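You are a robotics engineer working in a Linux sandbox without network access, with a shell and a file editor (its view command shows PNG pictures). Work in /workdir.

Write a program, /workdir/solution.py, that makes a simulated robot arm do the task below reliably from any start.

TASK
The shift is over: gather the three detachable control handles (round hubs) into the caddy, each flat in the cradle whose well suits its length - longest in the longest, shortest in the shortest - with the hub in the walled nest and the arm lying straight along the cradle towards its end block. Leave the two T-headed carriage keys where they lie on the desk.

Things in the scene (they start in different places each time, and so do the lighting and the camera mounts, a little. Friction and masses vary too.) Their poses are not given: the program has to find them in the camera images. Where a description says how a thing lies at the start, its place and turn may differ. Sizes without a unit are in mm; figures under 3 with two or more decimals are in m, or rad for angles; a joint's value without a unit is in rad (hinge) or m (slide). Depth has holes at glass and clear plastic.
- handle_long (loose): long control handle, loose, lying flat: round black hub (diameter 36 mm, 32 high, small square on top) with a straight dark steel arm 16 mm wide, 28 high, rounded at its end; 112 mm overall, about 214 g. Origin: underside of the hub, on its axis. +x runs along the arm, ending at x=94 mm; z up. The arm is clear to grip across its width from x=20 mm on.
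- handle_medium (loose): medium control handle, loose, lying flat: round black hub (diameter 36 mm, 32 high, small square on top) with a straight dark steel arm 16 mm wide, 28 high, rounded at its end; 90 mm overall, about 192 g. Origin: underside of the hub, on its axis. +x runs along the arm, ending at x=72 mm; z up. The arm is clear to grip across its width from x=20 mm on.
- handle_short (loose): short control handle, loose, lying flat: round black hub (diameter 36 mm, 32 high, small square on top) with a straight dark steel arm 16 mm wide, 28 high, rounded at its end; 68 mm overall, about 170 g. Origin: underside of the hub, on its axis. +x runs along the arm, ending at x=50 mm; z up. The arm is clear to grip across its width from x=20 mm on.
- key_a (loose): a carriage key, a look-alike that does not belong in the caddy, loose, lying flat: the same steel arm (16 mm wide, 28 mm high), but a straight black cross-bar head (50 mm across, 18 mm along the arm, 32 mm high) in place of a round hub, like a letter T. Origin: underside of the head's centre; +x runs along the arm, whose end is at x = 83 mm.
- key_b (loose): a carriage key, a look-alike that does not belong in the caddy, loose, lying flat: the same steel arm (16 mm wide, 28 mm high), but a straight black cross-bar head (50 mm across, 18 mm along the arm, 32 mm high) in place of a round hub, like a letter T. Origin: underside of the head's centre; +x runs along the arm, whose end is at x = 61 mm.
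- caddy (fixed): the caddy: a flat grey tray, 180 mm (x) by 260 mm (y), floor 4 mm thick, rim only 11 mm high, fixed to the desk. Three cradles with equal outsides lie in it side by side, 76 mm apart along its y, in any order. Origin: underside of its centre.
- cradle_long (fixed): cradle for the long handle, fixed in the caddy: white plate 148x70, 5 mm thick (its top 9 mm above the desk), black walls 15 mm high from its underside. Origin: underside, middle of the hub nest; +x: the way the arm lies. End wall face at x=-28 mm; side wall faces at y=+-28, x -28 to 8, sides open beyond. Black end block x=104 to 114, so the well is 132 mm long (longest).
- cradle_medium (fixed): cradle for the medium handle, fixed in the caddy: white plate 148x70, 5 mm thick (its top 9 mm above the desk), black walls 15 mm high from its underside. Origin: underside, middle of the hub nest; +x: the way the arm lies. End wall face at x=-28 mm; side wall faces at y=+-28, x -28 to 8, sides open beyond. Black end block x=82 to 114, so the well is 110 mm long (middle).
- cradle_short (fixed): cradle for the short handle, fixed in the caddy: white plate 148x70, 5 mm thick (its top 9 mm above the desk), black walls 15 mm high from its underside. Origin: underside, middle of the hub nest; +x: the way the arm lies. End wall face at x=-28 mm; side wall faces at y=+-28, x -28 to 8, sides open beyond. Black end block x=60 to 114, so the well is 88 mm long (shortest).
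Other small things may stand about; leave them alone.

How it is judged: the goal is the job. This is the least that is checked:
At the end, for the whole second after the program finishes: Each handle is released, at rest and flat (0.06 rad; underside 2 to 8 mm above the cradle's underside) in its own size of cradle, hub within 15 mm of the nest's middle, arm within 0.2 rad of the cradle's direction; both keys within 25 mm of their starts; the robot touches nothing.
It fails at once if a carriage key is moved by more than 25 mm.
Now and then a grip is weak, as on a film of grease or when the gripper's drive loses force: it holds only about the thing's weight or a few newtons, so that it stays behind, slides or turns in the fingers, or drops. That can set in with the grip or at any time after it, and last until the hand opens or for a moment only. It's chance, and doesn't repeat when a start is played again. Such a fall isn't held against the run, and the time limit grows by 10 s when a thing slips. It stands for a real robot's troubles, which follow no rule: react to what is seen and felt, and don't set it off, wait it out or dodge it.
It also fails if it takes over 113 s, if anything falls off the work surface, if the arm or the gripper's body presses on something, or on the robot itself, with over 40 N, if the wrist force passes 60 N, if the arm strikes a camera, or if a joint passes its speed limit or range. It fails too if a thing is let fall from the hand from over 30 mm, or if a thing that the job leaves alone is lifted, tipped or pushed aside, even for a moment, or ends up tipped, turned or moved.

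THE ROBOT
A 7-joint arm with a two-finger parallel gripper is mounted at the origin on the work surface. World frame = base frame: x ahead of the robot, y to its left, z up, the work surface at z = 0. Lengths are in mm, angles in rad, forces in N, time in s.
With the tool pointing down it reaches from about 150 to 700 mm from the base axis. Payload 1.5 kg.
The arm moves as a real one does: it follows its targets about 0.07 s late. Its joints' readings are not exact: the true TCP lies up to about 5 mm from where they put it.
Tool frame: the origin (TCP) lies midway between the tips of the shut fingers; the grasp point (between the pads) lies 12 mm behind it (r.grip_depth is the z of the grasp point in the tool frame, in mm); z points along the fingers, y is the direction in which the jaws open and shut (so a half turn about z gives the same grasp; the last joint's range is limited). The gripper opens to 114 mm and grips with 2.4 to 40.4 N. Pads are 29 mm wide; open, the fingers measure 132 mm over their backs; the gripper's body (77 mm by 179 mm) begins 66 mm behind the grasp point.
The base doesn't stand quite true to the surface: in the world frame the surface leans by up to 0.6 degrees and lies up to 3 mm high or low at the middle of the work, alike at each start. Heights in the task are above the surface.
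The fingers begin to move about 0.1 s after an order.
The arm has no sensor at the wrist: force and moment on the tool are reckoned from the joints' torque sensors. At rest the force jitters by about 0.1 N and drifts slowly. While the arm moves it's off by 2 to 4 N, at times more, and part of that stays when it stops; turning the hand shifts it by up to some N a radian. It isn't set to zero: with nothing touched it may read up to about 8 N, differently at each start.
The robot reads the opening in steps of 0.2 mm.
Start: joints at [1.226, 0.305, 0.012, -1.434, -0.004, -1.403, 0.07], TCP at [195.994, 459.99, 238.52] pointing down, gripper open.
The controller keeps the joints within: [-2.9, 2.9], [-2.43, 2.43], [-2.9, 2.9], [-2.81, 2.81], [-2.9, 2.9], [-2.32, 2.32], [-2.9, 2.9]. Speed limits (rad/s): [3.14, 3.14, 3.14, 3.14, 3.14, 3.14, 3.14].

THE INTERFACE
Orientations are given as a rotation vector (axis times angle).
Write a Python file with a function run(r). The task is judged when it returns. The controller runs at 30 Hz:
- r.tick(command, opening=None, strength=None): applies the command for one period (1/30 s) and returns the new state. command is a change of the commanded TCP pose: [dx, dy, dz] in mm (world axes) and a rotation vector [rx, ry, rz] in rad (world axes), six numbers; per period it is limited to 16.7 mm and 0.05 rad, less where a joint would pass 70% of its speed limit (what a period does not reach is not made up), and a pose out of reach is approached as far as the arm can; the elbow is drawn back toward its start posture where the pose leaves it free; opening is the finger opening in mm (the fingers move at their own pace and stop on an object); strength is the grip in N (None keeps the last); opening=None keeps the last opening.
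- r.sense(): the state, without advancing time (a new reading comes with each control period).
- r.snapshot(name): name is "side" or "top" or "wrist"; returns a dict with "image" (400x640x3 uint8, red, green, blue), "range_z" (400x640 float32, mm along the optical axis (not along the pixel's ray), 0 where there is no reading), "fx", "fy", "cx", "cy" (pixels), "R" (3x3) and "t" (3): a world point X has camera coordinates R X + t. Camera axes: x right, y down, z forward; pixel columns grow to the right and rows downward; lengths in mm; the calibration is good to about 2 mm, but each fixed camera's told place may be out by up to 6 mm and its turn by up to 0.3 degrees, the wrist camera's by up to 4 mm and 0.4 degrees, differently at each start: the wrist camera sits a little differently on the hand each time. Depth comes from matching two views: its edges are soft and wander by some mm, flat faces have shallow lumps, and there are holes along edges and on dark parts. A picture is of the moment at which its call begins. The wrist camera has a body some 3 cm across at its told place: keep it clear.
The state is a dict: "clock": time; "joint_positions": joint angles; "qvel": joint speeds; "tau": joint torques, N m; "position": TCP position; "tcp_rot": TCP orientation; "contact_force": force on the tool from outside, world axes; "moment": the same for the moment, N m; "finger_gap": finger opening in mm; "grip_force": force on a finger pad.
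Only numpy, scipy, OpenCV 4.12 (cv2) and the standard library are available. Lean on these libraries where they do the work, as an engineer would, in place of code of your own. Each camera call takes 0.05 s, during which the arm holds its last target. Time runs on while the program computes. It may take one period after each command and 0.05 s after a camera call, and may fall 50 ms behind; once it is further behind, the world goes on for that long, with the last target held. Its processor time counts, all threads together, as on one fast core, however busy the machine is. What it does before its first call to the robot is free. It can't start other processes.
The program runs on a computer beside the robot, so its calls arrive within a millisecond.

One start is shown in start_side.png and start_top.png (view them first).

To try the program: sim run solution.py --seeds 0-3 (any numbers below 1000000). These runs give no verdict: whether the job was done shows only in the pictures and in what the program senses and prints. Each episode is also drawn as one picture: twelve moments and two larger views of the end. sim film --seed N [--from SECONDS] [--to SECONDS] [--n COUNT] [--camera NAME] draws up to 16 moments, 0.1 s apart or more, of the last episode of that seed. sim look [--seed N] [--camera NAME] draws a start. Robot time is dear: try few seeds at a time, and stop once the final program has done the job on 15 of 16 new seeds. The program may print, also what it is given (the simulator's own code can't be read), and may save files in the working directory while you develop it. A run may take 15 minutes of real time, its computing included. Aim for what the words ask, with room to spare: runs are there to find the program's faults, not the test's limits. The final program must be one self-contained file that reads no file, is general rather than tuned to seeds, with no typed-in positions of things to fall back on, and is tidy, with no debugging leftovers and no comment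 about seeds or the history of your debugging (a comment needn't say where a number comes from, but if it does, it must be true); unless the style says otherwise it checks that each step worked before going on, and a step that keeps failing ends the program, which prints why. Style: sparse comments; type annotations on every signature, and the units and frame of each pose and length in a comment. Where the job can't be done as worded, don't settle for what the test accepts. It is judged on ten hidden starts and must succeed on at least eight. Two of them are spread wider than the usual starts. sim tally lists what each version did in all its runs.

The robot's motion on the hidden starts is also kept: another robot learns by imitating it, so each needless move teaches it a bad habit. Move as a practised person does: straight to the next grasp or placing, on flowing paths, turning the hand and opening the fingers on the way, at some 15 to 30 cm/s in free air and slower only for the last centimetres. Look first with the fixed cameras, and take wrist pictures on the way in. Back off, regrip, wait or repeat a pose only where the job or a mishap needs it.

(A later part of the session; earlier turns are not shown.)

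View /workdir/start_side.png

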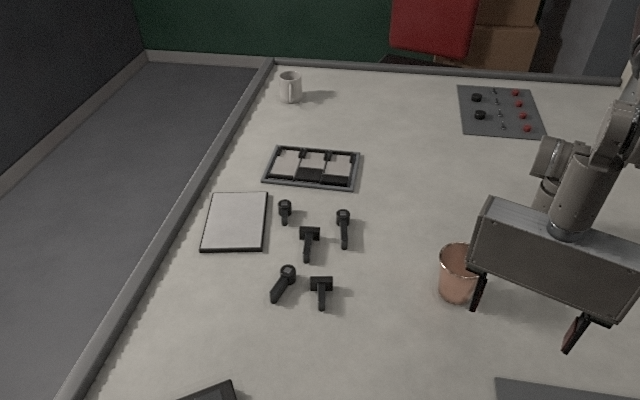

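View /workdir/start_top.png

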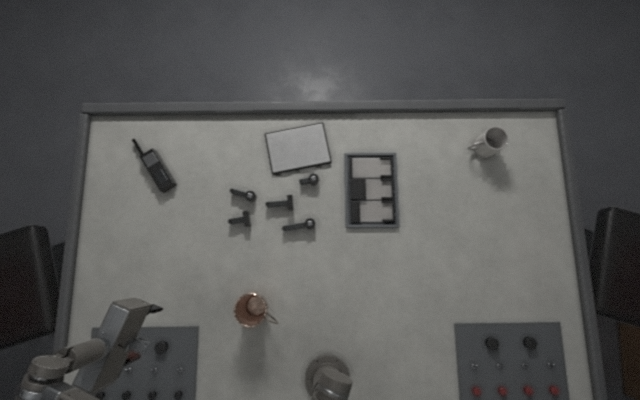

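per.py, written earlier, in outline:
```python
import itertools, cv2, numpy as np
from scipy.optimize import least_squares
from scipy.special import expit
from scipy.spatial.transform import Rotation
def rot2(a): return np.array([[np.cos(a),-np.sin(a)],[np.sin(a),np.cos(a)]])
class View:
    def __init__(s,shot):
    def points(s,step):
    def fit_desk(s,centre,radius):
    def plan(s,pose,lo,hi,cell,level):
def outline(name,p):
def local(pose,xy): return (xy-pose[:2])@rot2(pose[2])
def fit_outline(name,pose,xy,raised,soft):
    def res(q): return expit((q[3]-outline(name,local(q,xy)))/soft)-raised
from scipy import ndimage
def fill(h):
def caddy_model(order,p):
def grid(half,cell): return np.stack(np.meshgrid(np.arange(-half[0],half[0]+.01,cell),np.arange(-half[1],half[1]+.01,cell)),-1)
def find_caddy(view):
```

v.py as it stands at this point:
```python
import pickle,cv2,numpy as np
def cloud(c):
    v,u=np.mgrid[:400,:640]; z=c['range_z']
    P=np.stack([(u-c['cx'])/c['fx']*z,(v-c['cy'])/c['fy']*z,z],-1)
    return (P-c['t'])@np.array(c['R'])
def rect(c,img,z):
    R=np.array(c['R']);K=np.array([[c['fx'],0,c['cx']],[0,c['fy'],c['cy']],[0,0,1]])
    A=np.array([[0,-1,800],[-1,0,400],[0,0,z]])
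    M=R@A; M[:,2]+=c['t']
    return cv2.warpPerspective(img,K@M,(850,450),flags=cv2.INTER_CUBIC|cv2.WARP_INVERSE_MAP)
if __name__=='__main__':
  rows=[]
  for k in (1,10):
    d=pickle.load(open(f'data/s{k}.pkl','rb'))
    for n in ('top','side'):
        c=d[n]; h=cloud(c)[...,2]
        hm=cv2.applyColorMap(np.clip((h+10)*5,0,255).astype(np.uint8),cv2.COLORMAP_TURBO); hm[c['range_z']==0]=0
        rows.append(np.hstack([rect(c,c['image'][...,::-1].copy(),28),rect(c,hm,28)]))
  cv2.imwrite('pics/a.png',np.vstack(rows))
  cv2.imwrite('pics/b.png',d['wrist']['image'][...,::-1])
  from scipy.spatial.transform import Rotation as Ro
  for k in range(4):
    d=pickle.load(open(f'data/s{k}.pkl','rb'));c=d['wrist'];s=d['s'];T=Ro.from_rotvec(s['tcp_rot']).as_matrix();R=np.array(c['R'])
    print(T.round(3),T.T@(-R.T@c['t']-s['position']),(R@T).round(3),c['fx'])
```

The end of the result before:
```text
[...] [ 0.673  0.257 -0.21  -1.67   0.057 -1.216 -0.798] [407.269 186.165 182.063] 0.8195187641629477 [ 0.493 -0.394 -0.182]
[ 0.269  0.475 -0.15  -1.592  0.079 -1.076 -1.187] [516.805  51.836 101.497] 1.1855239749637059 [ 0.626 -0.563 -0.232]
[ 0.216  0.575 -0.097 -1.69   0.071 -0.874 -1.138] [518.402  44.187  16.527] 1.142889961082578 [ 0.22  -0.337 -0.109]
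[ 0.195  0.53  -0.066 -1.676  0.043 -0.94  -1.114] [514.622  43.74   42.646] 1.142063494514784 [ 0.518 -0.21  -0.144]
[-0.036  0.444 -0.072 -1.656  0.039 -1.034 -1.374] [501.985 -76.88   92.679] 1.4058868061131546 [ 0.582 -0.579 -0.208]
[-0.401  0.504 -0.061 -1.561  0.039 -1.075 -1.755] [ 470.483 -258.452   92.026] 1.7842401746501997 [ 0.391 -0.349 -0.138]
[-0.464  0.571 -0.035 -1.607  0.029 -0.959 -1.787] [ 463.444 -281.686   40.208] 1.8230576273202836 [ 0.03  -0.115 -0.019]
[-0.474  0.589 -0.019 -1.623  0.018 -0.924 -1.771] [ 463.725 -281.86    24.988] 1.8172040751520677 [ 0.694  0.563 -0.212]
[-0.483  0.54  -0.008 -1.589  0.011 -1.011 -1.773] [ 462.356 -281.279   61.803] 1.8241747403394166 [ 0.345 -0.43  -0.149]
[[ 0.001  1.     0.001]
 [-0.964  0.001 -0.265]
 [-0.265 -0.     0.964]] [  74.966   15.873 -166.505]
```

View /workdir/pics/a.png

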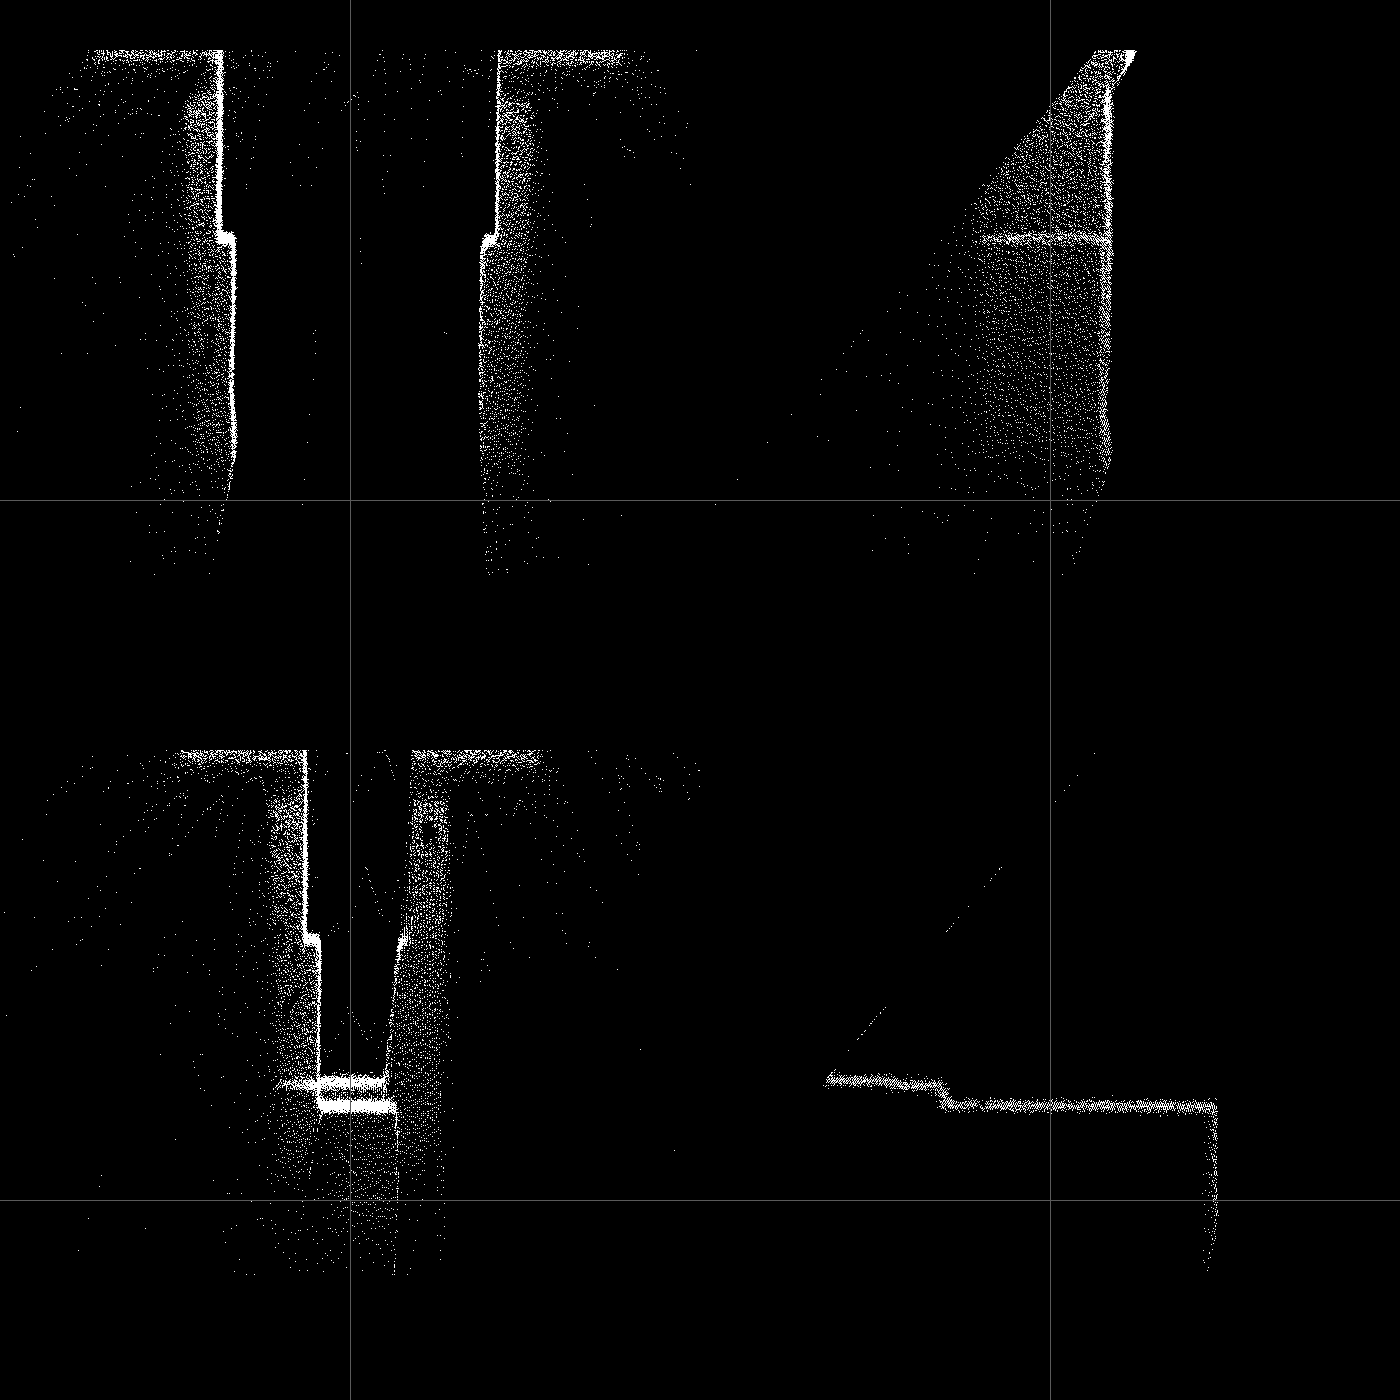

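```bash
cd /workdir; cat > v6.py <<'E'
import pickle
from per import *
np.set_printoptions(suppress=True,precision=2,linewidth=200)
log,shots=pickle.load(open('probe.pkl','rb'))
r=lambda a,t:Rotation.from_euler(a,t).as_matrix()
def fk(q,d):
    R=r('z',q[0]);p=np.array([0,0,d[0]])+R@[d[4],d[5],0]
    R=R@r('y',q[1])@r('z',q[2]);p=p+R@[d[6],d[7],d[1]];R=R@r('y',-q[3]);p=p+R@[d[8],0,d[2]];R=R@r('z',q[4])@r('y',-q[5]);return p+R@[d[9],d[10],d[3]]
S=[s for _,s in log[::5]]
x0=np.array([300,400,400,300]+[0]*7)
f=least_squares(lambda d:np.concatenate([fk(s['joint_positions'],d)-s['position'] for s in S]+[(d-x0)*.002]),x0);print(f.x,abs(f.fun).max())
E
python3 v6.py
```

```text
[202.36 438.39 371.77 319.68   0.01  57.67   0.   -56.19  -0.     0.01 -34.71] 0.19528963396333832
```

```bash
cd /workdir; cat > solution.py <<'E'
"""Put the three control handles into their cradles in the caddy.

Lengths are in mm, angles in rad, times in s and forces in N. A pose is
[x, y, z, yaw, pitch, roll], in the world frame unless its comment names another.
The hand frame is the tool frame turned half about x, so that its z points up.
"""
import itertools
from dataclasses import dataclass
from functools import partial
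from typing import Any, Callable

import cv2
import numpy as np
from scipy import ndimage
from scipy.optimize import least_squares, linear_sum_assignment
from scipy.spatial import cKDTree
from scipy.spatial.transform import Rotation
from scipy.special import expit

Array = np.ndarray
Solid = Callable[[Array], Array]  # points in a thing's frame -> signed distance, mm

HANDLES = {"long": 94.0, "medium": 72.0, "short": 50.0}  # arm's end, x in the part's frame, mm
KEYS = {"key_a": 83.0, "key_b": 61.0}  # the same for the keys
PARTS = HANDLES | KEYS
BLOCKS = {"long": 104.0, "medium": 82.0, "short": 60.0}  # end block's face, x in the cradle's frame, mm
HUB_RADIUS = 18.0  # mm
NEST_X, CRADLE_PITCH = -40.0, 76.0  # nests' x and their spacing along y, caddy frame, mm
PLATE_TOP, WALL_TOP = 9.0, 19.0  # z in the caddy frame, mm

PERIOD = 1 / 30  # s
SPEED, TURN_RATE, RAMP = 270.0, 1.1, 0.45  # mm/s, rad/s, s
CRUISE, HOVER = 88.0, 62.0  # TCP above the desk, mm: in transit, and where the last descent begins
REACH = 750.0  # from the base axis, mm
WRIST_RANGE = 2.7  # hand's yaw either side of its bearing from the base, rad
GRIP = 40.0  # N
PAD_DEPTH = 11.5  # grasp point above the TCP, hand frame, mm
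RELEASE_OPENING = 38.0  # mm
ATTEMPTS = 5
FLIP = np.diag([1.0, -1.0, -1.0])  # tool axes <-> hand axes


class Mishap(Exception):
    """A step went wrong; the handle has to be found and taken again."""


class Failure(Exception):
    """The job cannot go on."""


# ---------------------------------------------------------------- geometry

def pose(x: float = 0, y: float = 0, z: float = 0, yaw: float = 0, pitch: float = 0, roll: float = 0) -> Array:
    return np.array([x, y, z, yaw, pitch, roll], float)


def wrap(angle: float) -> float:
    return (angle + np.pi) % (2 * np.pi) - np.pi


def axes(p: Array) -> Array:
    return Rotation.from_euler("ZYX", p[3:]).as_matrix()


def pose_from(position: Array, rotation: Array) -> Array:
    return np.r_[position, Rotation.from_matrix(rotation).as_euler("ZYX")]


def to_world(p: Array, points: Array) -> Array:
    return np.asarray(points) @ axes(p).T + p[:3]


def to_local(p: Array, points: Array) -> Array:
    return (np.asarray(points) - p[:3]) @ axes(p)


def compose(a: Array, b: Array) -> Array:
    return pose_from(to_world(a, b[:3]), axes(a) @ axes(b))


def invert(p: Array) -> Array:
    return pose_from(to_local(p, np.zeros(3)), axes(p).T)


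def tilt(p: Array) -> float:
    return float(np.arccos(np.clip(axes(p)[2, 2], -1, 1)))


def lattice(*ticks: Any) -> Array:
    return np.stack(np.meshgrid(*ticks, indexing="ij"), -1).reshape(-1, len(ticks)).astype(float)


def extrude(section: Array, along: Array, low: float, high: float) -> Array:
    """Signed distance to a section swept from low to high, mm."""
    ends = np.maximum(low - along, along - high)
    return np.hypot(np.maximum(section, 0), np.maximum(ends, 0)) + np.minimum(np.maximum(section, ends), 0)


def part_sections(name: str, points: Array) -> tuple[Array, Array]:
    """Signed distances in plan to the arm and to the head, for points in the part's frame, mm."""
    x, y = points[..., 0], abs(points[..., 1])
    arm = np.hypot(x - np.clip(x, 0, PARTS[name] - 8), y) - 8
    head = np.hypot(x, y) - HUB_RADIUS if name in HANDLES else extrude(y - 25, x, -9, 9)
    return arm, head


def part_solid(name: str, points: Array) -> Array:
    arm, head = part_sections(name, points)
    return np.minimum(extrude(arm, points[..., 2], 0, 28), extrude(head, points[..., 2], 0, 32))


def caddy_sections(order: tuple[str, ...], points: Array) -> tuple[Array, Array, Array]:
    """Signed distances in plan to the tray, the plates and the walls, for points in the caddy's frame, mm."""
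    row = np.clip(np.round(points[..., 1] / CRADLE_PITCH), -1, 1).astype(int)
    x, y = points[..., 0] - NEST_X, abs(points[..., 1] - row * CRADLE_PITCH)
    block = np.array([BLOCKS[name] for name in order])[row + 1]
    walls = np.minimum.reduce([extrude(y - 35, x, -34, -28), extrude(abs(y - 31) - 3, x, -34, 8),
                               extrude(y - 35, x, block, 114)])
    return extrude(abs(points[..., 1]) - 130, points[..., 0], -90, 90), extrude(y - 35, x, -34, 114), walls


def wall_solid(order: tuple[str, ...], points: Array) -> Array:
    return extrude(caddy_sections(order, points)[2], points[..., 2], 0, WALL_TOP)


def caddy_solid(order: tuple[str, ...], points: Array) -> Array:
    tray, _, walls = caddy_sections(order, points)
    z = points[..., 2]
    return np.minimum.reduce([extrude(tray, z, 0, PLATE_TOP), extrude(abs(tray + 3) - 3, z, 0, 11),
                              extrude(walls, z, 0, WALL_TOP)])


def hand_points(opening: float) -> Array:
    """Points on the fingers and on the underside of the gripper's body, hand frame, mm."""
    inner, outer = opening / 2, opening / 2 + 9
    fingers = lattice([-14.5, -5, 5, 14.5], [-outer, -inner, inner, outer], [0, 8, 16, 24])
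    return np.vstack([fingers, lattice(np.linspace(-38, 38, 5), np.linspace(-90, 90, 11), [77])])


# ---------------------------------------------------------------- vision

class View:
    """One picture with depth, and the desk's plane as that picture shows it."""

    def __init__(self, shot: dict[str, Any], shift: Array) -> None:
        # shift: correction to the camera's told place, world frame, mm
        self.intrinsics = np.array([[shot["fx"], 0, shot["cx"]], [0, shot["fy"], shot["cy"]], [0, 0, 1]])
        self.rotation = np.asarray(shot["R"])
        self.eye = shift - self.rotation.T @ shot["t"]
        self.image, self.depth = shot["image"], shot["range_z"]
        v, u = np.nonzero(self.depth[::2, ::2])
        rays = np.c_[2 * u, 2 * v, np.ones(len(u))] @ np.linalg.inv(self.intrinsics).T @ self.rotation
        self.points = self.eye + rays * self.depth[2 * v, 2 * u, None]  # world frame, mm
        self.desk = self.fit_desk()  # z = desk . [x, y, 1]
        self.heights = self.points[:, 2] - self.points[:, :2] @ self.desk[:2] - self.desk[2]

    def fit_desk(self) -> Array:
        near = self.points[::11]
        near = near[(abs(near[:, 2]) < 25) & (np.hypot(near[:, 0], near[:, 1]) < 800)]
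        if len(near) < 100:
            raise Failure("a camera does not see the desk")
        design = np.c_[near[:, :2], np.ones(len(near))]
        plane = np.array([0, 0, np.percentile(near[:, 2], 15)])
        for band in (5, 4, 3, 3):
            flat = abs(near[:, 2] - design @ plane) < band
            plane = np.linalg.lstsq(design[flat], near[flat, 2], rcond=None)[0]
        return plane

    def plan(self, origin: Array, half: tuple[int, int], cell: float, level: float) -> tuple[Array, Array, Array]:
        """Grey values, heights (NaN at holes) and world points, mm, of a grid of cells that
        lies about a pose, half cells to each side, at level mm above the desk."""
        flat = np.eye(3)
        flat[:2, :2] = axes(origin)[:2, :2] * cell
        flat[:2, 2] = origin[:2] - flat[:2, :2] @ half
        world = np.vstack([flat[:2], self.desk @ flat + [0, 0, level]])
        camera = self.rotation @ (world - np.outer(self.eye, [0, 0, 1]))
        size = (2 * half[0] + 1, 2 * half[1] + 1)
        warp = partial(cv2.warpPerspective, M=self.intrinsics @ camera, dsize=size,
                       flags=cv2.INTER_LINEAR | cv2.WARP_INVERSE_MAP)
        grey = warp(cv2.cvtColor(self.image, cv2.COLOR_RGB2GRAY).astype(np.float32), borderMode=cv2.BORDER_REPLICATE)
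        depth = warp(np.where(self.depth > 0, self.depth, np.float32("nan")), borderValue=np.nan)
        cells = np.dstack([*np.meshgrid(np.arange(size[0]), np.arange(size[1])), np.ones(size[::-1])])
        eye_height = self.eye[2] - self.desk @ [*self.eye[:2], 1]
        return grey, eye_height + (level - eye_height) * depth / (cells @ camera[2]), cells @ world.T


def thin(points: Array, count: int) -> Array:
    return points[np.random.default_rng(0).permutation(len(points))[:count]]


def fit_solid(solid: Solid, guess: Array, points: Array, free: list[int]) -> tuple[Array, float]:
    """The pose that lays a solid's surface on the points, and the share of them that then lie on it."""
    if len(points) < 40:
        return guess, 0.0
    points, best = thin(points, 500), guess.copy()

    def distances(values: Array) -> Array:
        best[free] = values
        return solid(to_local(best, points))

    values, scale = guess[free], np.array([1, 1, 1, 0.02, 0.02, 0.05])[free]
    for loss, width in (("soft_l1", 2.0), ("cauchy", 1.5)):
        values = least_squares(distances, values, loss=loss, f_scale=width, x_scale=scale, ftol=2e-3, max_nfev=15).x
    return best, float(np.mean(abs(distances(values)) < 2.5))


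def fit_outline(name: str, guess: Array, points: Array, raised: Array) -> tuple[Array, float]:
    """The pose of a flat-lying part that best explains which points are raised (0 to 1), and the misfit."""
    def misfit(v: Array) -> Array:
        inside = -np.minimum(*part_sections(name, to_local(pose(v[0], v[1], 0, v[2]), points)))
        return expit(inside / 2) - raised

    fit = least_squares(misfit, guess[[0, 1, 3]], x_scale=[1, 1, 0.02], method="lm", ftol=1e-3)
    return pose(fit.x[0], fit.x[1], guess[2], fit.x[2]), 2 * fit.cost / raised.sum()


def find_parts(view: View, caddy: Array, order: tuple[str, ...]) -> dict[str, Array]:
    """Poses of the handles and the keys, from the top camera."""
    cell = 2.5  # mm
    _, heights, points = view.plan(pose(REACH / 2 + 50), (160, 280), cell, 28)
    known = np.isfinite(heights)
    heights = heights[tuple(ndimage.distance_transform_edt(~known, return_distances=False, return_indices=True))]
    heights[caddy_sections(order, to_local(caddy, points))[0] < 0] = 0
    labels, _ = ndimage.label(ndimage.gaussian_filter(heights, 1) > 20)
    fits = []
    for index, box in enumerate(ndimage.find_objects(labels), 1):
        box = tuple(slice(max(s.start - 12, 0), s.stop + 12) for s in box)
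        blob = labels[box] == index
        if not 700 < blob.sum() * cell ** 2 < 4000 or not 24 < np.percentile(heights[box][blob], 80) < 40:
            continue
        others = ndimage.binary_dilation((labels[box] > 0) & ~blob, iterations=2)
        around = known[box] & ~others & ndimage.maximum_filter(blob, 21)
        spots = points[box][blob]
        centre = spots.mean(0)
        along = np.linalg.svd(spots - centre, full_matrices=False)[2][0]
        along *= np.sign(np.sum(((spots - centre) @ along) ** 3))
        head = centre + along * (np.min((spots - centre) @ along) + 14)
        guess = pose(head[0], head[1], head[2] - 28, np.arctan2(along[1], along[0]))
        raised = np.clip((heights[box][around] - 7) / 18, 0, 1)
        fits.append([fit_outline(name, guess, points[box][around], raised) for name in PARTS])
    if len(fits) < len(HANDLES):
        raise Failure("the top camera shows too few parts")
    rows, columns = linear_sum_assignment([[min(misfit, 0.3) for _, misfit in row] for row in fits])
    return {list(PARTS)[j]: fits[i][j][0] for i, j in zip(rows, columns) if fits[i][j][1] < 0.3}


def caddy_picture(order: tuple[str, ...], yaw: float, half: tuple[int, int], cell: float) -> Array:
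    """The caddy's brightness from above, turned by yaw, on a grid like that of View.plan."""
    u, v = np.meshgrid(np.arange(-half[0], half[0] + 1) * cell, np.arange(-half[1], half[1] + 1) * cell)
    tray, plates, walls = caddy_sections(order, to_local(pose(yaw=yaw), np.dstack([u, v, 0 * u])))
    shade = np.select([walls < 0, plates < 0, tray < -6, tray < 0], [0.0, 1.0, 0.15, 0.35], 1.0)
    return cv2.GaussianBlur(shade.astype(np.float32), (0, 0), 1.0)


SEARCH_PICTURES = [(yaw, caddy_picture(("medium",) * 3, yaw, (30, 30), 5)) for yaw in np.arange(-np.pi, np.pi, 0.1)]
ORDER_PICTURES = {order: caddy_picture(order, 0, (48, 68), 2) for order in itertools.permutations(HANDLES)}


def find_caddy(view: View) -> tuple[Array, tuple[str, ...]]:
    """The caddy's pose and its cradles in the order of its y, from the top camera."""
    grey, _, points = view.plan(pose(REACH / 2 + 100), (85, 140), 5, 12)
    grey = cv2.GaussianBlur(grey, (0, 0), 0.8)
    matches = [(*cv2.minMaxLoc(cv2.matchTemplate(grey, picture, cv2.TM_CCOEFF_NORMED))[1::2], yaw)
               for yaw, picture in SEARCH_PICTURES]
    _, (u, v), yaw = max(matches)
    rough = pose(*points[v + 30, u + 30] - [0, 0, 12], yaw)
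    grey = view.plan(rough, (48, 68), 2, 12)[0]
    fits = []
    for order, picture in ORDER_PICTURES.items():
        try:
            score, warp = cv2.findTransformECC(picture, grey, np.eye(2, 3, dtype=np.float32), cv2.MOTION_EUCLIDEAN,
                                               (cv2.TERM_CRITERIA_COUNT | cv2.TERM_CRITERIA_EPS, 30, 1e-4), None, 3)
        except cv2.error:
            continue
        shift = 2 * (warp @ [48, 68, 1] - [48, 68])
        fits.append((score, order, compose(rough, pose(*shift, 0, np.arctan2(warp[1, 0], warp[0, 0])))))
    if not fits or max(fits)[0] < 0.6:
        raise Failure("the top camera does not show the caddy")
    _, order, caddy = max(fits)
    return caddy, order


def find_clutter(view: View, scene: "Scene") -> Array:
    """World points, mm, on whatever else stands on the desk, from the top camera."""
    _, heights, points = view.plan(pose(REACH / 2 + 50), (100, 175), 4, 0)
    heights = cv2.medianBlur(np.nan_to_num(heights).astype(np.float32), 3)
    standing = (heights > 8) & ~ndimage.maximum_filter(heights > 180, 11)
    points, heights = points[standing], heights[standing]
    points = points + (view.eye - points) * (heights / (view.eye[2] - points[:, 2]))[:, None]
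    return points[scene.modelled_distance(points, "") > 9]


# ---------------------------------------------------------------- the scene

class Scene:
    """What is known of the desk; every pose and point is in the world frame, mm."""

    def __init__(self, top: View) -> None:
        self.desk = top.desk.copy()
        self.caddy, self.order = find_caddy(top)
        self.parts = find_parts(top, self.caddy, self.order)
        missing = [name for name in HANDLES if name not in self.parts]
        if missing:
            raise Failure(f"the top camera does not show these handles: {missing}")
        self.clutter = cKDTree(find_clutter(top, self))

    def shift(self, offset: Array) -> None:
        for p in (self.caddy, *self.parts.values()):
            p[:3] += offset
        self.desk[2] += offset[2]
        self.clutter = cKDTree(self.clutter.data + offset)

    def level(self, p: Array) -> float:
        return float(self.desk @ [p[0], p[1], 1])

    def cradle(self, name: str) -> Array:
        """The pose of a handle that lies as it should."""
        return compose(self.caddy, pose(NEST_X, (self.order.index(name) - 1) * CRADLE_PITCH, PLATE_TOP))

    def is_stowed(self, name: str) -> bool:
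        error = compose(invert(self.cradle(name)), self.parts[name])
        return np.hypot(*error[:2]) < 11 and abs(error[2]) < 4 and abs(error[3]) < 0.13 and tilt(error) < 0.07

    def part_distance(self, points: Array, but: str) -> Array:
        return np.min([part_solid(name, to_local(p, points)) for name, p in self.parts.items() if name != but], 0)

    def modelled_distance(self, points: Array, but: str) -> Array:
        return np.minimum(self.part_distance(points, but), caddy_solid(self.order, to_local(self.caddy, points)))

    def distance(self, points: Array, but: str) -> Array:
        """From each point to the nearest thing on the desk but the named part, mm."""
        return np.minimum(self.modelled_distance(points, but), self.clutter.query(points, distance_upper_bound=60)[0])

    def cruise(self, start: Array, end: Array) -> float:
        """World z, mm, at which the TCP can cross between two poses."""
        path = cKDTree(np.linspace(start[:2], end[:2], 20))
        below = self.clutter.data[path.query(self.clutter.data[:, :2], distance_upper_bound=70)[0] < 70]
        return max(self.level(end) + CRUISE, below[:, 2].max(initial=-np.inf) + 45)

    def free_spot(self, name: str, near: Array) -> Array:
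        """The nearest pose of the same yaw in which a handle can lie with room for the fingers."""
        spots = lattice(np.arange(-250, 251, 12), np.arange(-250, 251, 12)) + near[:2]
        spots = spots[abs(np.linalg.norm(spots, axis=1) - 500) < 170]
        spots = spots[np.argsort(np.linalg.norm(spots - near[:2], axis=1))]
        spine = to_world(pose(z=self.level(near) + 12, yaw=near[3]), lattice(np.linspace(-30, HANDLES[name], 7), 0, 0))
        points = np.c_[spots, np.zeros(len(spots))][:, None] + spine
        room = self.distance(points.reshape(-1, 3), name).reshape(len(spots), -1).min(1)
        spot = spots[np.argmax(np.minimum(room, 36))]
        return pose(*spot, self.level(spot), near[3])


@dataclass
class Grasp:
    held: Array  # the handle's pose in the hand frame
    opening: float  # mm
    room: float  # between the hand and the nearest other thing, mm


def unwound(hand: Array) -> Array:
    """The same hand pose with its yaw counted from the middle of the last joint's range."""
    bearing = np.arctan2(hand[1], hand[0])
    return np.r_[hand[:3], bearing + wrap(hand[3] - bearing), hand[4:]]


def hand_for(handle: Array, held: Array) -> Array:
    return unwound(compose(handle, invert(held)))


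def wrist_turn(hand: Array) -> float:
    return abs(wrap(hand[3] - np.arctan2(hand[1], hand[0])))


def levelled(handle: Array) -> Array:
    """The pose with tilts too small to matter to the fingers taken out."""
    return np.r_[handle[:4], handle[4] if abs(handle[4]) > 0.06 else 0, 0]


def plan_grasp(scene: Scene, name: str, yaw_now: float) -> Grasp:
    """A grip across the arm, as near the hub as the neighbours allow."""
    handle = levelled(scene.parts[name])

    def effort(turn: pose) -> float:
        pick, place = hand_for(handle, turn), hand_for(scene.cradle(name), turn)
        strained = max(wrist_turn(pick), wrist_turn(place)) > WRIST_RANGE
        return 100 * strained + abs(pick[3] - yaw_now) + abs(place[3] - pick[3]) + turn[3] / 2

    turn = min((pose(), pose(yaw=np.pi)), key=effort)
    grasps = []
    for tips, along, opening in itertools.product((8, 14), np.arange(37, HANDLES[name] - 8, 8), (42, 36, 30)):
        held = compose(turn, pose(-along, 0, -tips))
        room = scene.distance(to_world(hand_for(handle, held), hand_points(opening)), name).min()
        grasps.append(Grasp(held, opening, room))
        if room > 6:
            break
    return max(grasps, key=lambda grasp: grasp.room)


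def next_handle(scene: Scene, waiting: list[str], hand: Array) -> str:
    """The first of the shortest round, leaving hemmed-in handles for later."""
    cramped = {name: max(0.0, 4 - plan_grasp(scene, name, hand[3]).room) for name in waiting}

    def cost(names: tuple[str, ...]) -> float:
        stops = [hand[:2]] + [p[:2] for name in names for p in (scene.parts[name], scene.cradle(name))]
        return np.linalg.norm(np.diff(stops, axis=0), axis=1).sum() + 200 * cramped[names[0]]

    return min(itertools.permutations(waiting), key=cost)[0]


# ---------------------------------------------------------------- motion

class Arm:
    """Moves the hand along a sum of smooth strokes, which may overlap and be added on the way."""

    def __init__(self, robot: Any) -> None:
        self.robot = robot
        self.state = robot.tick(np.zeros(6))
        self.opening, self.strength = None, GRIP
        self.steps = np.zeros((0, 6))  # the change of pose in each coming period
        self.target = self.measured()  # the commanded hand pose
        self.lifts: list[float] = []  # recent upward forces on the hand, N

    def measured(self) -> Array:
        state = self.robot.sense()
        return unwound(pose_from(state["position"], Rotation.from_rotvec(state["tcp_rot"]).as_matrix() @ FLIP))

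    def resync(self) -> None:
        """With the arm at rest and free, its measured pose is the commanded one."""
        self.target = self.measured()

    @property
    def goal(self) -> Array:
        return self.target + self.steps.sum(0)

    @property
    def time_left(self) -> float:
        return len(self.steps) * PERIOD

    def stroke(self, change: Array, duration: float, delay: float = 0.0) -> None:
        first, count = round(delay / PERIOD), max(round(duration / PERIOD), 2)
        time = (np.arange(count) + 0.5) * PERIOD
        rate = 1 - np.cos(np.pi * np.minimum(np.minimum(time, time[::-1]) / min(RAMP, duration / 2), 1))
        self.steps = np.pad(self.steps, ((0, max(0, first + count - len(self.steps))), (0, 0)))
        self.steps[first:first + count] += np.outer(rate / rate.sum(), change)

    def brake(self, duration: float) -> None:
        fading = (1 + np.cos(np.linspace(0, np.pi, round(duration / PERIOD) + 2)[1:-1])) / 2
        self.steps = np.outer(fading, self.steps[:1].sum(0))

    def tick(self) -> None:
        target = self.target + self.steps[:1].sum(0)
        turn = Rotation.from_matrix(axes(target) @ axes(self.target).T).as_rotvec()
        self.state = self.robot.tick(np.r_[target[:3] - self.target[:3], turn], self.opening, self.strength)
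        self.target, self.steps = target, self.steps[1:]
        self.lifts = self.lifts[-11:] + [self.state["contact_force"][2]]

    def advance(self, duration: float, stop: Callable[[], bool] = lambda: False) -> bool:
        """Runs for a time; true if it was cut short."""
        for _ in range(round(duration / PERIOD)):
            self.tick()
            if stop():
                return True
        return False

    def finish(self) -> None:
        self.advance(self.time_left)

    def pushed(self, force: float) -> bool:
        return len(self.lifts) > 4 and min(self.lifts[-2:]) - np.median(self.lifts[:-3]) > force

    def rise(self, z: float) -> float:
        """Starts up to a world z, mm, unless already higher; returns the time until the hand may cross."""
        height = z - self.goal[2]
        if height < 1:
            return 0.0
        duration = max(0.4 + height / 300, 0.45)
        self.stroke(pose(z=height), duration)
        return duration * 0.45

    def cross(self, end: Array, cruise: float, delay: float) -> float:
        """Starts over to a hand pose, at cruise (world z, mm) until nearly there; returns the time to get over it."""
        change = end - self.goal
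        drop = min(cruise - self.goal[2], 0.0)
        duration = RAMP + max(np.linalg.norm([*change[:2], drop]) / SPEED, abs(change[3:]).max() / TURN_RATE)
        self.stroke(np.r_[change[:2], drop, change[3:]], duration, delay)
        last = change[2] - drop
        self.stroke(pose(z=last), 0.6 + abs(last) / 300, delay + duration - 0.4)
        return delay + duration

    def steer(self, end: Array, duration: float) -> None:
        """Lines up over a hand pose at once and goes down to it."""
        change = end - self.goal
        lining_up = max(0.35, np.hypot(*change[:2]) / 50, abs(change[3:]).max() / 0.5)
        self.stroke(np.r_[change[:2], 0, change[3:]], lining_up)
        self.stroke(pose(z=change[2]), duration, lining_up - 0.3)


class WristCamera:
    """The wrist camera, with its told place corrected by where it sees the open fingers."""

    def __init__(self, arm: Arm) -> None:
        self.arm = arm
        hand = arm.measured()
        view = View(arm.robot.snapshot("wrist"), np.zeros(3))
        x, y, z = to_local(hand, view.points).T
        half = arm.state["finger_gap"] / 2
        pads = (z > 15) & (z < 42) & (abs(abs(y) - half) < 16) & (abs(x) < 22)
        faces = [np.median(y[pads & (abs(x) < 7) & (side * y > 0)]) for side in (-1, 1)]
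        front = np.median(x[pads & (abs(abs(y - np.mean(faces)) - half - 5) < 2)])
        self.shift = np.clip(np.nan_to_num([14.5 - front, -np.mean(faces), 0]), -6, 6)  # hand frame, mm
        self.rotation = view.rotation @ axes(hand)  # hand axes -> camera axes
        self.eye = to_local(hand, view.eye) + self.shift  # hand frame, mm

    def look(self) -> tuple[View, Array]:
        """A picture, and its points in the hand frame, mm."""
        shot = self.arm.robot.snapshot("wrist")
        hand_axes = np.asarray(shot["R"]).T @ self.rotation
        view = View(shot, hand_axes @ self.shift)
        return view, (view.points - view.eye) @ hand_axes + self.eye


# ---------------------------------------------------------------- the job

class Job:
    def __init__(self, robot: Any) -> None:
        self.arm = Arm(robot)
        self.scene = Scene(View(robot.snapshot("top"), np.zeros(3)))
        self.camera = WristCamera(self.arm)
        self.arm.resync()
        self.aligned = False  # whether the scene has been shifted to agree with the wrist camera

    def loose_points(self, view: View, in_hand: Array, name: str, margin: float) -> Array:
        """World points, mm, on neither the desk, the hand nor anything known but the named handle."""
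        x, y, z = in_hand.T
        fingers = (abs(x) < 22) & (abs(y) > self.arm.state["finger_gap"] / 2 - 4) & (z > -12)
        points = thin(view.points[(view.heights > 7) & (view.heights < 75) & (z < 40) & ~fingers], 9000)
        points = points[self.scene.modelled_distance(points, name) > margin]
        return points[self.scene.clutter.query(points, distance_upper_bound=8)[0] > 8]

    def see_handle(self, view: View, in_hand: Array, name: str) -> bool:
        """Corrects the pose of a handle that lies about where it is thought to."""
        guess, solid = self.scene.parts[name], partial(part_solid, name)
        points = self.loose_points(view, in_hand, name, 3)
        distance = solid(to_local(guess, points))
        points = points[(distance < 20) & (distance < self.scene.modelled_distance(points, name))]
        found, share = fit_solid(solid, guess, points, [0, 1, 2, 3, 4, 5])
        if share > 0.7:
            self.scene.parts[name] = found
        return share > 0.7

    def see_caddy(self, view: View) -> bool:
        scene = self.scene
        points = thin(view.points[abs(view.heights - WALL_TOP + 0.5) < 3.5], 2500)
        solid = partial(wall_solid, scene.order)
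        points = points[(solid(to_local(scene.caddy, points)) < 15) & (scene.part_distance(points, "") > 6)]
        found, share = fit_solid(solid, scene.caddy, points, [0, 1, 2, 3])
        if share > 0.7:
            scene.caddy = found
        return share > 0.7

    def see_held(self, view: View, in_hand: Array, name: str, held: Array) -> Array:
        """The handle's pose in the hand frame, from a slice between the fingers."""
        x, y, z = in_hand.T
        between = (abs(y) < 4) & (abs(x) < 85) & (abs(z - 5) < 70) & (view.heights > 5)
        points = in_hand[between][self.scene.modelled_distance(view.points[between], name) > 5]
        solid, pads = partial(part_solid, name), pose(z=PAD_DEPTH)
        best = fit_solid(solid, held, points, [0, 2, 4])
        for swing in (0.5, 1.0, 1.5) if best[1] < 0.85 else ():
            swung = to_world(pose(z=PAD_DEPTH, pitch=-swing * np.cos(held[3])), to_local(pads, held[:3]))
            fit = fit_solid(solid, pose(*swung, held[3], held[4] - swing), points, [0, 2, 4])
            best = max(best, fit, key=lambda f: f[1])
        if best[1] < 0.5:
            raise Mishap("it is not seen in the hand")
        return best[0]

    def search(self, name: str) -> None:
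        """Lets go, rises and finds a handle wherever and however it has come to lie."""
        arm, solid = self.arm, partial(part_solid, name)
        arm.brake(0.2)
        arm.opening = max(arm.opening, RELEASE_OPENING)
        arm.advance(0.6, lambda: arm.state["finger_gap"] > 30)
        for height in (120, 230):
            delay = arm.rise(self.scene.level(arm.goal) + height)
            arm.stroke(np.r_[0, 0, 0, 0, -arm.goal[4:]], 0.7, delay)
            arm.advance(delay)
            arm.opening = 90.0
            arm.finish()
            view, in_hand = self.camera.look()
            points = self.loose_points(view, in_hand, name, 5)
            if len(points) < 40:
                continue
            cells = ((points[:, :2] - points[:, :2].min(0)) / 4).astype(int)
            counts = np.zeros(cells.max(0) + 1)
            np.add.at(counts, tuple(cells.T), 1)
            labels = ndimage.label(ndimage.maximum_filter(counts > 1, 2))[0][tuple(cells.T)]
            points = points[labels == np.argmax(np.bincount(labels, labels > 0))]
            centre = points.mean(0)
            along = np.linalg.svd(points - centre, full_matrices=False)[2][0]
            fits = []
            for turn, roll in itertools.product((0, np.pi), np.arange(4) * np.pi / 2):
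                guess = pose(yaw=np.arctan2(along[1], along[0]) + turn, roll=roll)
                guess[:3] = centre - [0, 0, 12] - to_world(guess, [HANDLES[name] / 2 - 14, 0, 15])
                fits.append(fit_solid(solid, guess, points, [0, 1, 2, 3, 4, 5]))
            found, share = min(fits, key=lambda f: np.minimum(abs(solid(to_local(f[0], points))), 3).mean())
            if share > 0.7:
                self.scene.parts[name] = pose_from(found[:3], axes(found))
                return
        raise Failure(f"the {name} handle cannot be found again")

    def pick(self, name: str) -> Array:
        """Goes to a handle and grips it; returns its pose in the hand frame."""
        arm, scene = self.arm, self.scene
        if tilt(scene.parts[name]) > 0.8:
            raise Failure(f"the {name} handle lies on its side or back")
        grasp = plan_grasp(scene, name, arm.goal[3])
        hand = hand_for(levelled(scene.parts[name]), grasp.held)
        cruise = scene.cruise(arm.goal, hand)
        delay = arm.rise(cruise)
        arrival = arm.cross(hand + pose(z=HOVER - 8), cruise, delay)
        arm.advance(delay)
        arm.opening, arm.strength = grasp.opening, GRIP
        arm.advance(arrival - delay - 0.17)
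        expected = scene.parts[name]
        if not self.see_handle(*self.camera.look(), name):
            raise Mishap("it is not where it was seen")
        if not self.aligned:
            seen, scene.parts[name] = scene.parts[name], expected
            scene.shift(seen[:3] - expected[:3])
            scene.parts[name], self.aligned = seen, True
        arm.steer(hand_for(levelled(scene.parts[name]), grasp.held), 0.75)
        if arm.advance(arm.time_left - 0.13, lambda: arm.pushed(9)):
            arm.brake(0.05)
            raise Mishap("the fingers met something on the way down")
        arm.opening = 0.0
        arm.advance(0.7, lambda: arm.state["grip_force"] > GRIP / 2 and arm.time_left == 0)
        if abs(arm.state["finger_gap"] - 16) > 3 or self.is_weak():
            raise Mishap("the grip is not sound")
        return grasp.held

    def is_weak(self) -> bool:
        return self.arm.state["grip_force"] < GRIP / 3 or self.arm.state["finger_gap"] < 12

    def carry(self, name: str, held: Array) -> None:
        """Takes the gripped handle to its cradle, or lays it down nearby if it slips."""
        arm, scene = self.arm, self.scene
        cruise = scene.cruise(arm.goal, scene.cradle(name))
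        delay = arm.rise(cruise)
        weak = arm.advance(delay, self.is_weak)
        seen = self.see_held(*self.camera.look(), name, held)
        if not weak and abs(seen[4] - held[4]) < 0.15 and abs(seen[2] - held[2]) < 7:
            hand = hand_for(scene.cradle(name), seen)
            hand[4:] *= abs(hand[4:]) > 0.04
            arrival = arm.cross(hand + pose(z=HOVER - 17), cruise, 0.0)
            weak = arm.advance(arrival - 0.17, self.is_weak)
            view, in_hand = self.camera.look()
            seen = self.see_held(view, in_hand, name, seen)
            over_cradle = np.linalg.norm(arm.target[:2] - hand[:2]) < 40
            if over_cradle and abs(seen[4]) < 0.6 and self.see_caddy(view):
                self.set_down(name, seen, scene.cradle(name))
                return
        self.lay_aside(name, seen)
        raise Mishap("it slipped in the fingers")

    def lay_aside(self, name: str, held: Array) -> None:
        arm = self.arm
        arm.brake(0.2)
        arm.finish()
        held = self.see_held(*self.camera.look(), name, held)
        hanging = compose(arm.goal, pose(held[0], 0, 0, held[3]))
        spot = self.scene.free_spot(name, hanging)
        if np.linalg.norm(spot[:2] - hanging[:2]) > 20:
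            hand = self.touchdown(name, held, spot)[0]
            cruise = self.scene.cruise(arm.goal, hand)
            arm.cross(np.r_[hand[:2], cruise, hand[3:]], cruise, arm.rise(cruise))
            arm.finish()
            held = self.see_held(*self.camera.look(), name, held)
        self.set_down(name, held, spot)

    def touchdown(self, name: str, held: Array, spot: Array) -> list[Array]:
        """Hand poses from first touch until the handle lies flat at a spot; one that has swung
        in the fingers is lowered about its lowest edge."""
        if abs(held[4]) < 0.2 and not self.is_weak():
            hand = hand_for(spot, held)
            return [hand]
        edge = np.array([-HUB_RADIUS if held[4] < 0 else HANDLES[name], 0, 0])  # handle frame, mm
        pads = to_local(held, [0, 0, PAD_DEPTH])
        poses = []
        for pitch in np.linspace(held[4], 0, 2 + int(abs(held[4]) / 0.3)):
            point = to_world(spot, edge + to_world(pose(pitch=pitch), pads - edge))
            height = max(point[2] - PAD_DEPTH, spot[2] + 3)
            poses.append(unwound(pose(point[0], point[1], height, spot[3] - held[3])))
        return poses

    def set_down(self, name: str, held: Array, spot: Array) -> None:
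        """Lowers the handle until it touches, lays it flat, lets go and looks how it lies."""
        arm = self.arm
        first, *arc = self.touchdown(name, held, spot)
        arm.steer(first + pose(z=4), 0.45 + abs(arm.goal[2] - first[2]) / 150)
        approach = arm.time_left - 0.25
        arm.stroke(pose(z=-9), 0.75, approach - 0.1)
        if arm.advance(approach, lambda: arm.pushed(8)) or arm.advance(arm.time_left, lambda: arm.pushed(3.5)):
            arm.brake(0.0)
            arm.stroke(pose(z=arm.measured()[2] - arm.target[2] - 0.5), 0.15)
        if arc:
            arm.strength = 4.0
            for index, hand in enumerate(arc):
                arm.stroke(hand - arm.goal, 0.5, 0.25 * index)
            arm.finish()
        arm.opening = RELEASE_OPENING
        arm.advance(0.8, lambda: arm.state["finger_gap"] > RELEASE_OPENING - 6)
        self.scene.parts[name] = spot

    def stow(self, name: str) -> None:
        self.carry(name, self.pick(name))
        if not (self.see_handle(*self.camera.look(), name) and self.scene.is_stowed(name)):
            raise Mishap("it does not lie properly in its cradle")

    def run(self) -> None:
        arm, scene = self.arm, self.scene
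        tries = dict.fromkeys(HANDLES, 0)
        while waiting := [name for name in HANDLES if not scene.is_stowed(name)]:
            name = next_handle(scene, waiting, arm.goal)
            tries[name] += 1
            if tries[name] > ATTEMPTS:
                raise Failure(f"the {name} handle is not in its cradle after {ATTEMPTS} attempts")
            try:
                self.stow(name)
                error = compose(invert(scene.cradle(name)), scene.parts[name])
                print(f"{name} handle stowed, hub {np.hypot(*error[:2]):.1f} mm from the nest's middle, "
                      f"turned {error[3]:.3f} rad, tilted {tilt(error):.3f} rad")
            except Mishap as mishap:
                print(f"{name} handle at {arm.state['clock']:.1f} s: {mishap}")
                self.search(name)
        arm.rise(scene.level(arm.goal) + CRUISE)
        arm.finish()


def run(r: Any) -> None:
    try:
        Job(r).run()
    except Failure as failure:
        print(f"Stopped: {failure}.")
    else:
        print("All three handles lie in their cradles.")
E
cat > off.py <<'E'
import pickle,time,glob
from solution import *
np.set_printoptions(suppress=True,precision=2,linewidth=200)
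class F:
    def __init__(s,d): s.d=d
    def tick(s,*a): return s.d['s']
    def sense(s): return s.d['s']
    def snapshot(s,n): return s.d[n]
for k in range(len(glob.glob('data/s*.pkl'))):
    d=pickle.load(open(f'data/s{k}.pkl','rb'));t=time.time();j=Job(F(d));t1=time.time()
    n=next_handle(j.scene,list(HANDLES),j.arm.goal);t2=time.time()
    print(k,round(t1-t,2),round(t2-t1,3),j.camera.shift,j.scene.order,n,len(j.scene.parts),[(g.held[[0,2,3]],g.opening,round(float(g.room),1)) for g in [plan_grasp(j.scene,n,1.2) for n in HANDLES]],[round(j.scene.cruise(j.scene.parts[n],j.scene.cradle(n))) for n in HANDLES])
E
python3 off.py
cat > dev.py <<'E'
exec(open('/workdir/solution.py').read())
import pickle,os,time
_run=run
class Proxy:
    def __init__(s,r): s.r=r;s.log=[];s.shots=[]
    def tick(s,c,o=None,st=None):
        x=s.r.tick(c,o,st);s.log.append((np.array(c),o,st,x));return x
    def sense(s): return s.r.sense()
    def snapshot(s,n):
        st=s.r.sense();x=s.r.snapshot(n);s.shots.append((n,x,st));return x
_fs=fit_solid
def fit_solid(solid,guess,points,free):
    t=time.process_time();o=_fs(solid,guess,points,free)
    np.set_printoptions(suppress=True,precision=2,linewidth=200)
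    print('   fit',solid.args[0] if isinstance(solid.args[0],str) else 'caddy',len(points),o[0],'d',o[0]-guess,round(o[1],2),f'{1000*(time.process_time()-t):.0f}ms');return o
def run(r):
    p=Proxy(r)
    try: _run(p)
    finally:
        os.makedirs('/workdir/logs',exist_ok=True);f=f"/workdir/logs/{len(os.listdir('/workdir/logs'))}.pkl"
        print(f,p.log[-1][3]['clock']);pickle.dump((p.log,p.shots),open(f,'wb'))
E
```

```text
0 0.17 0.01 [2.9  1.36 0.  ] ('short', 'long', 'medium') long 5 [(array([-37.,  -8.,   0.]), 42, 47.3), (array([-37.,  -8.,   0.]), 42, 67.1), (array([-37., -14.,   0.]), 30, 4.7)] [95, 96, 95]
1 0.15 0.008 [ 2.63 -2.66  0.  ] ('medium', 'short', 'long') medium 5 [(array([-45.,  -8.,   0.]), 42, 8.7), (array([-37.,  -8.,   0.]), 42, 46.7), (array([-37.,  -8.,   0.]), 42, 55.8)] [87, 86, 86]
2 0.15 0.006 [0.41 0.24 0.  ] ('long', 'medium', 'short') long 5 [(array([-37.,  -8.,   0.]), 42, 54.6), (array([-37.,  -8.,   0.]), 42, 48.3), (array([-37.,  -8.,   0.]), 42, 52.8)] [90, 91, 91]
3 0.14 0.006 [3.57 0.69 0.  ] ('medium', 'long', 'short') long 5 [(array([-37.,  -8.,   0.]), 42, 39.9), (array([-37.,  -8.,   0.]), 42, 73.3), (array([-37.,  -8.,   0.]), 42, 43.2)] [94, 94, 95]
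4 0.14 0.006 [0.23 0.26 0.  ] ('medium', 'short', 'long') long 5 [(array([-37.,  -8.,   0.]), 42, 52.6), (array([-37.,  -8.,   0.]), 42, 75.8), (array([-37.,  -8.,   0.]), 42, 37.4)] [90, 89, 90]
5 0.15 0.006 [ 1.6  -1.29  0.  ] ('medium', 'long', 'short') short 5 [(array([-37.,  -8.,   0.]), 42, 19.5), (array([-37.,  -8.,   0.]), 42, 18.7), (array([-37.,  -8.,   0.]), 42, 40.3)] [98, 98, 98]
6 0.15 0.006 [ 0.79 -0.93  0.  ] ('long', 'medium', 'short') long 5 [(array([-37.,  -8.,   0.]), 42, 11.5), (array([-37.,  -8.,   0.]), 42, 10.7), (array([-37.,  -8.,   0.]), 42, 28.6)] [86, 86, 86]
7 0.14 0.009 [-2.06  1.19  0.  ] ('short', 'long', 'medium') long 5 [(array([-37.,  -8.,   0.]), 42, 52.0), (array([-37.,  -8.,   0.]), 42, 72.3), (array([-37., -14.,   0.]), 30, 4.0)] [90, 90, 89]
8 0.15 0.014 [0.61 1.47 0.  ] ('medium', 'long', 'short') short 5 [(array([-37.,  -8.,   0.]), 42, 36.9), (array([-37., -14.,   0.]), 42, 7.6), (array([-37.,  -8.,   0.]), 42, 49.1)] [91, 91, 91]
9 0.18 0.009 [0.82 1.78 0.  ] ('short', 'medium', 'long') short 5 [(array([-37.,  -8.,   0.]), 42, 58.6), (array([-37.,  -8.,   0.]), 42, 67.3), (array([-37.,  -8.,   0.]), 30, 4.8)] [91, 91, 91]
10 0.14 0.012 [3.73 1.41 0.  ] ('long', 'short', 'medium') medium 5 [(array([-61.,  -8.,   0.]), 42, 11.2), (array([-37.,  -8.,   0.]), 42, 33.1), (array([-37.,  -8.,   0.]), 42, 21.9)] [92, 92, 92]
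11 0.16 0.007 [ 2.85 -2.4   0.  ] ('medium', 'long', 'short') short 5 [(array([-37.,  -8.,   0.]), 42, 52.2), (array([-37.,  -8.,   0.]), 30, 6.9), (array([-37.,  -8.,   0.]), 42, 51.5)] [87, 87, 88]
```

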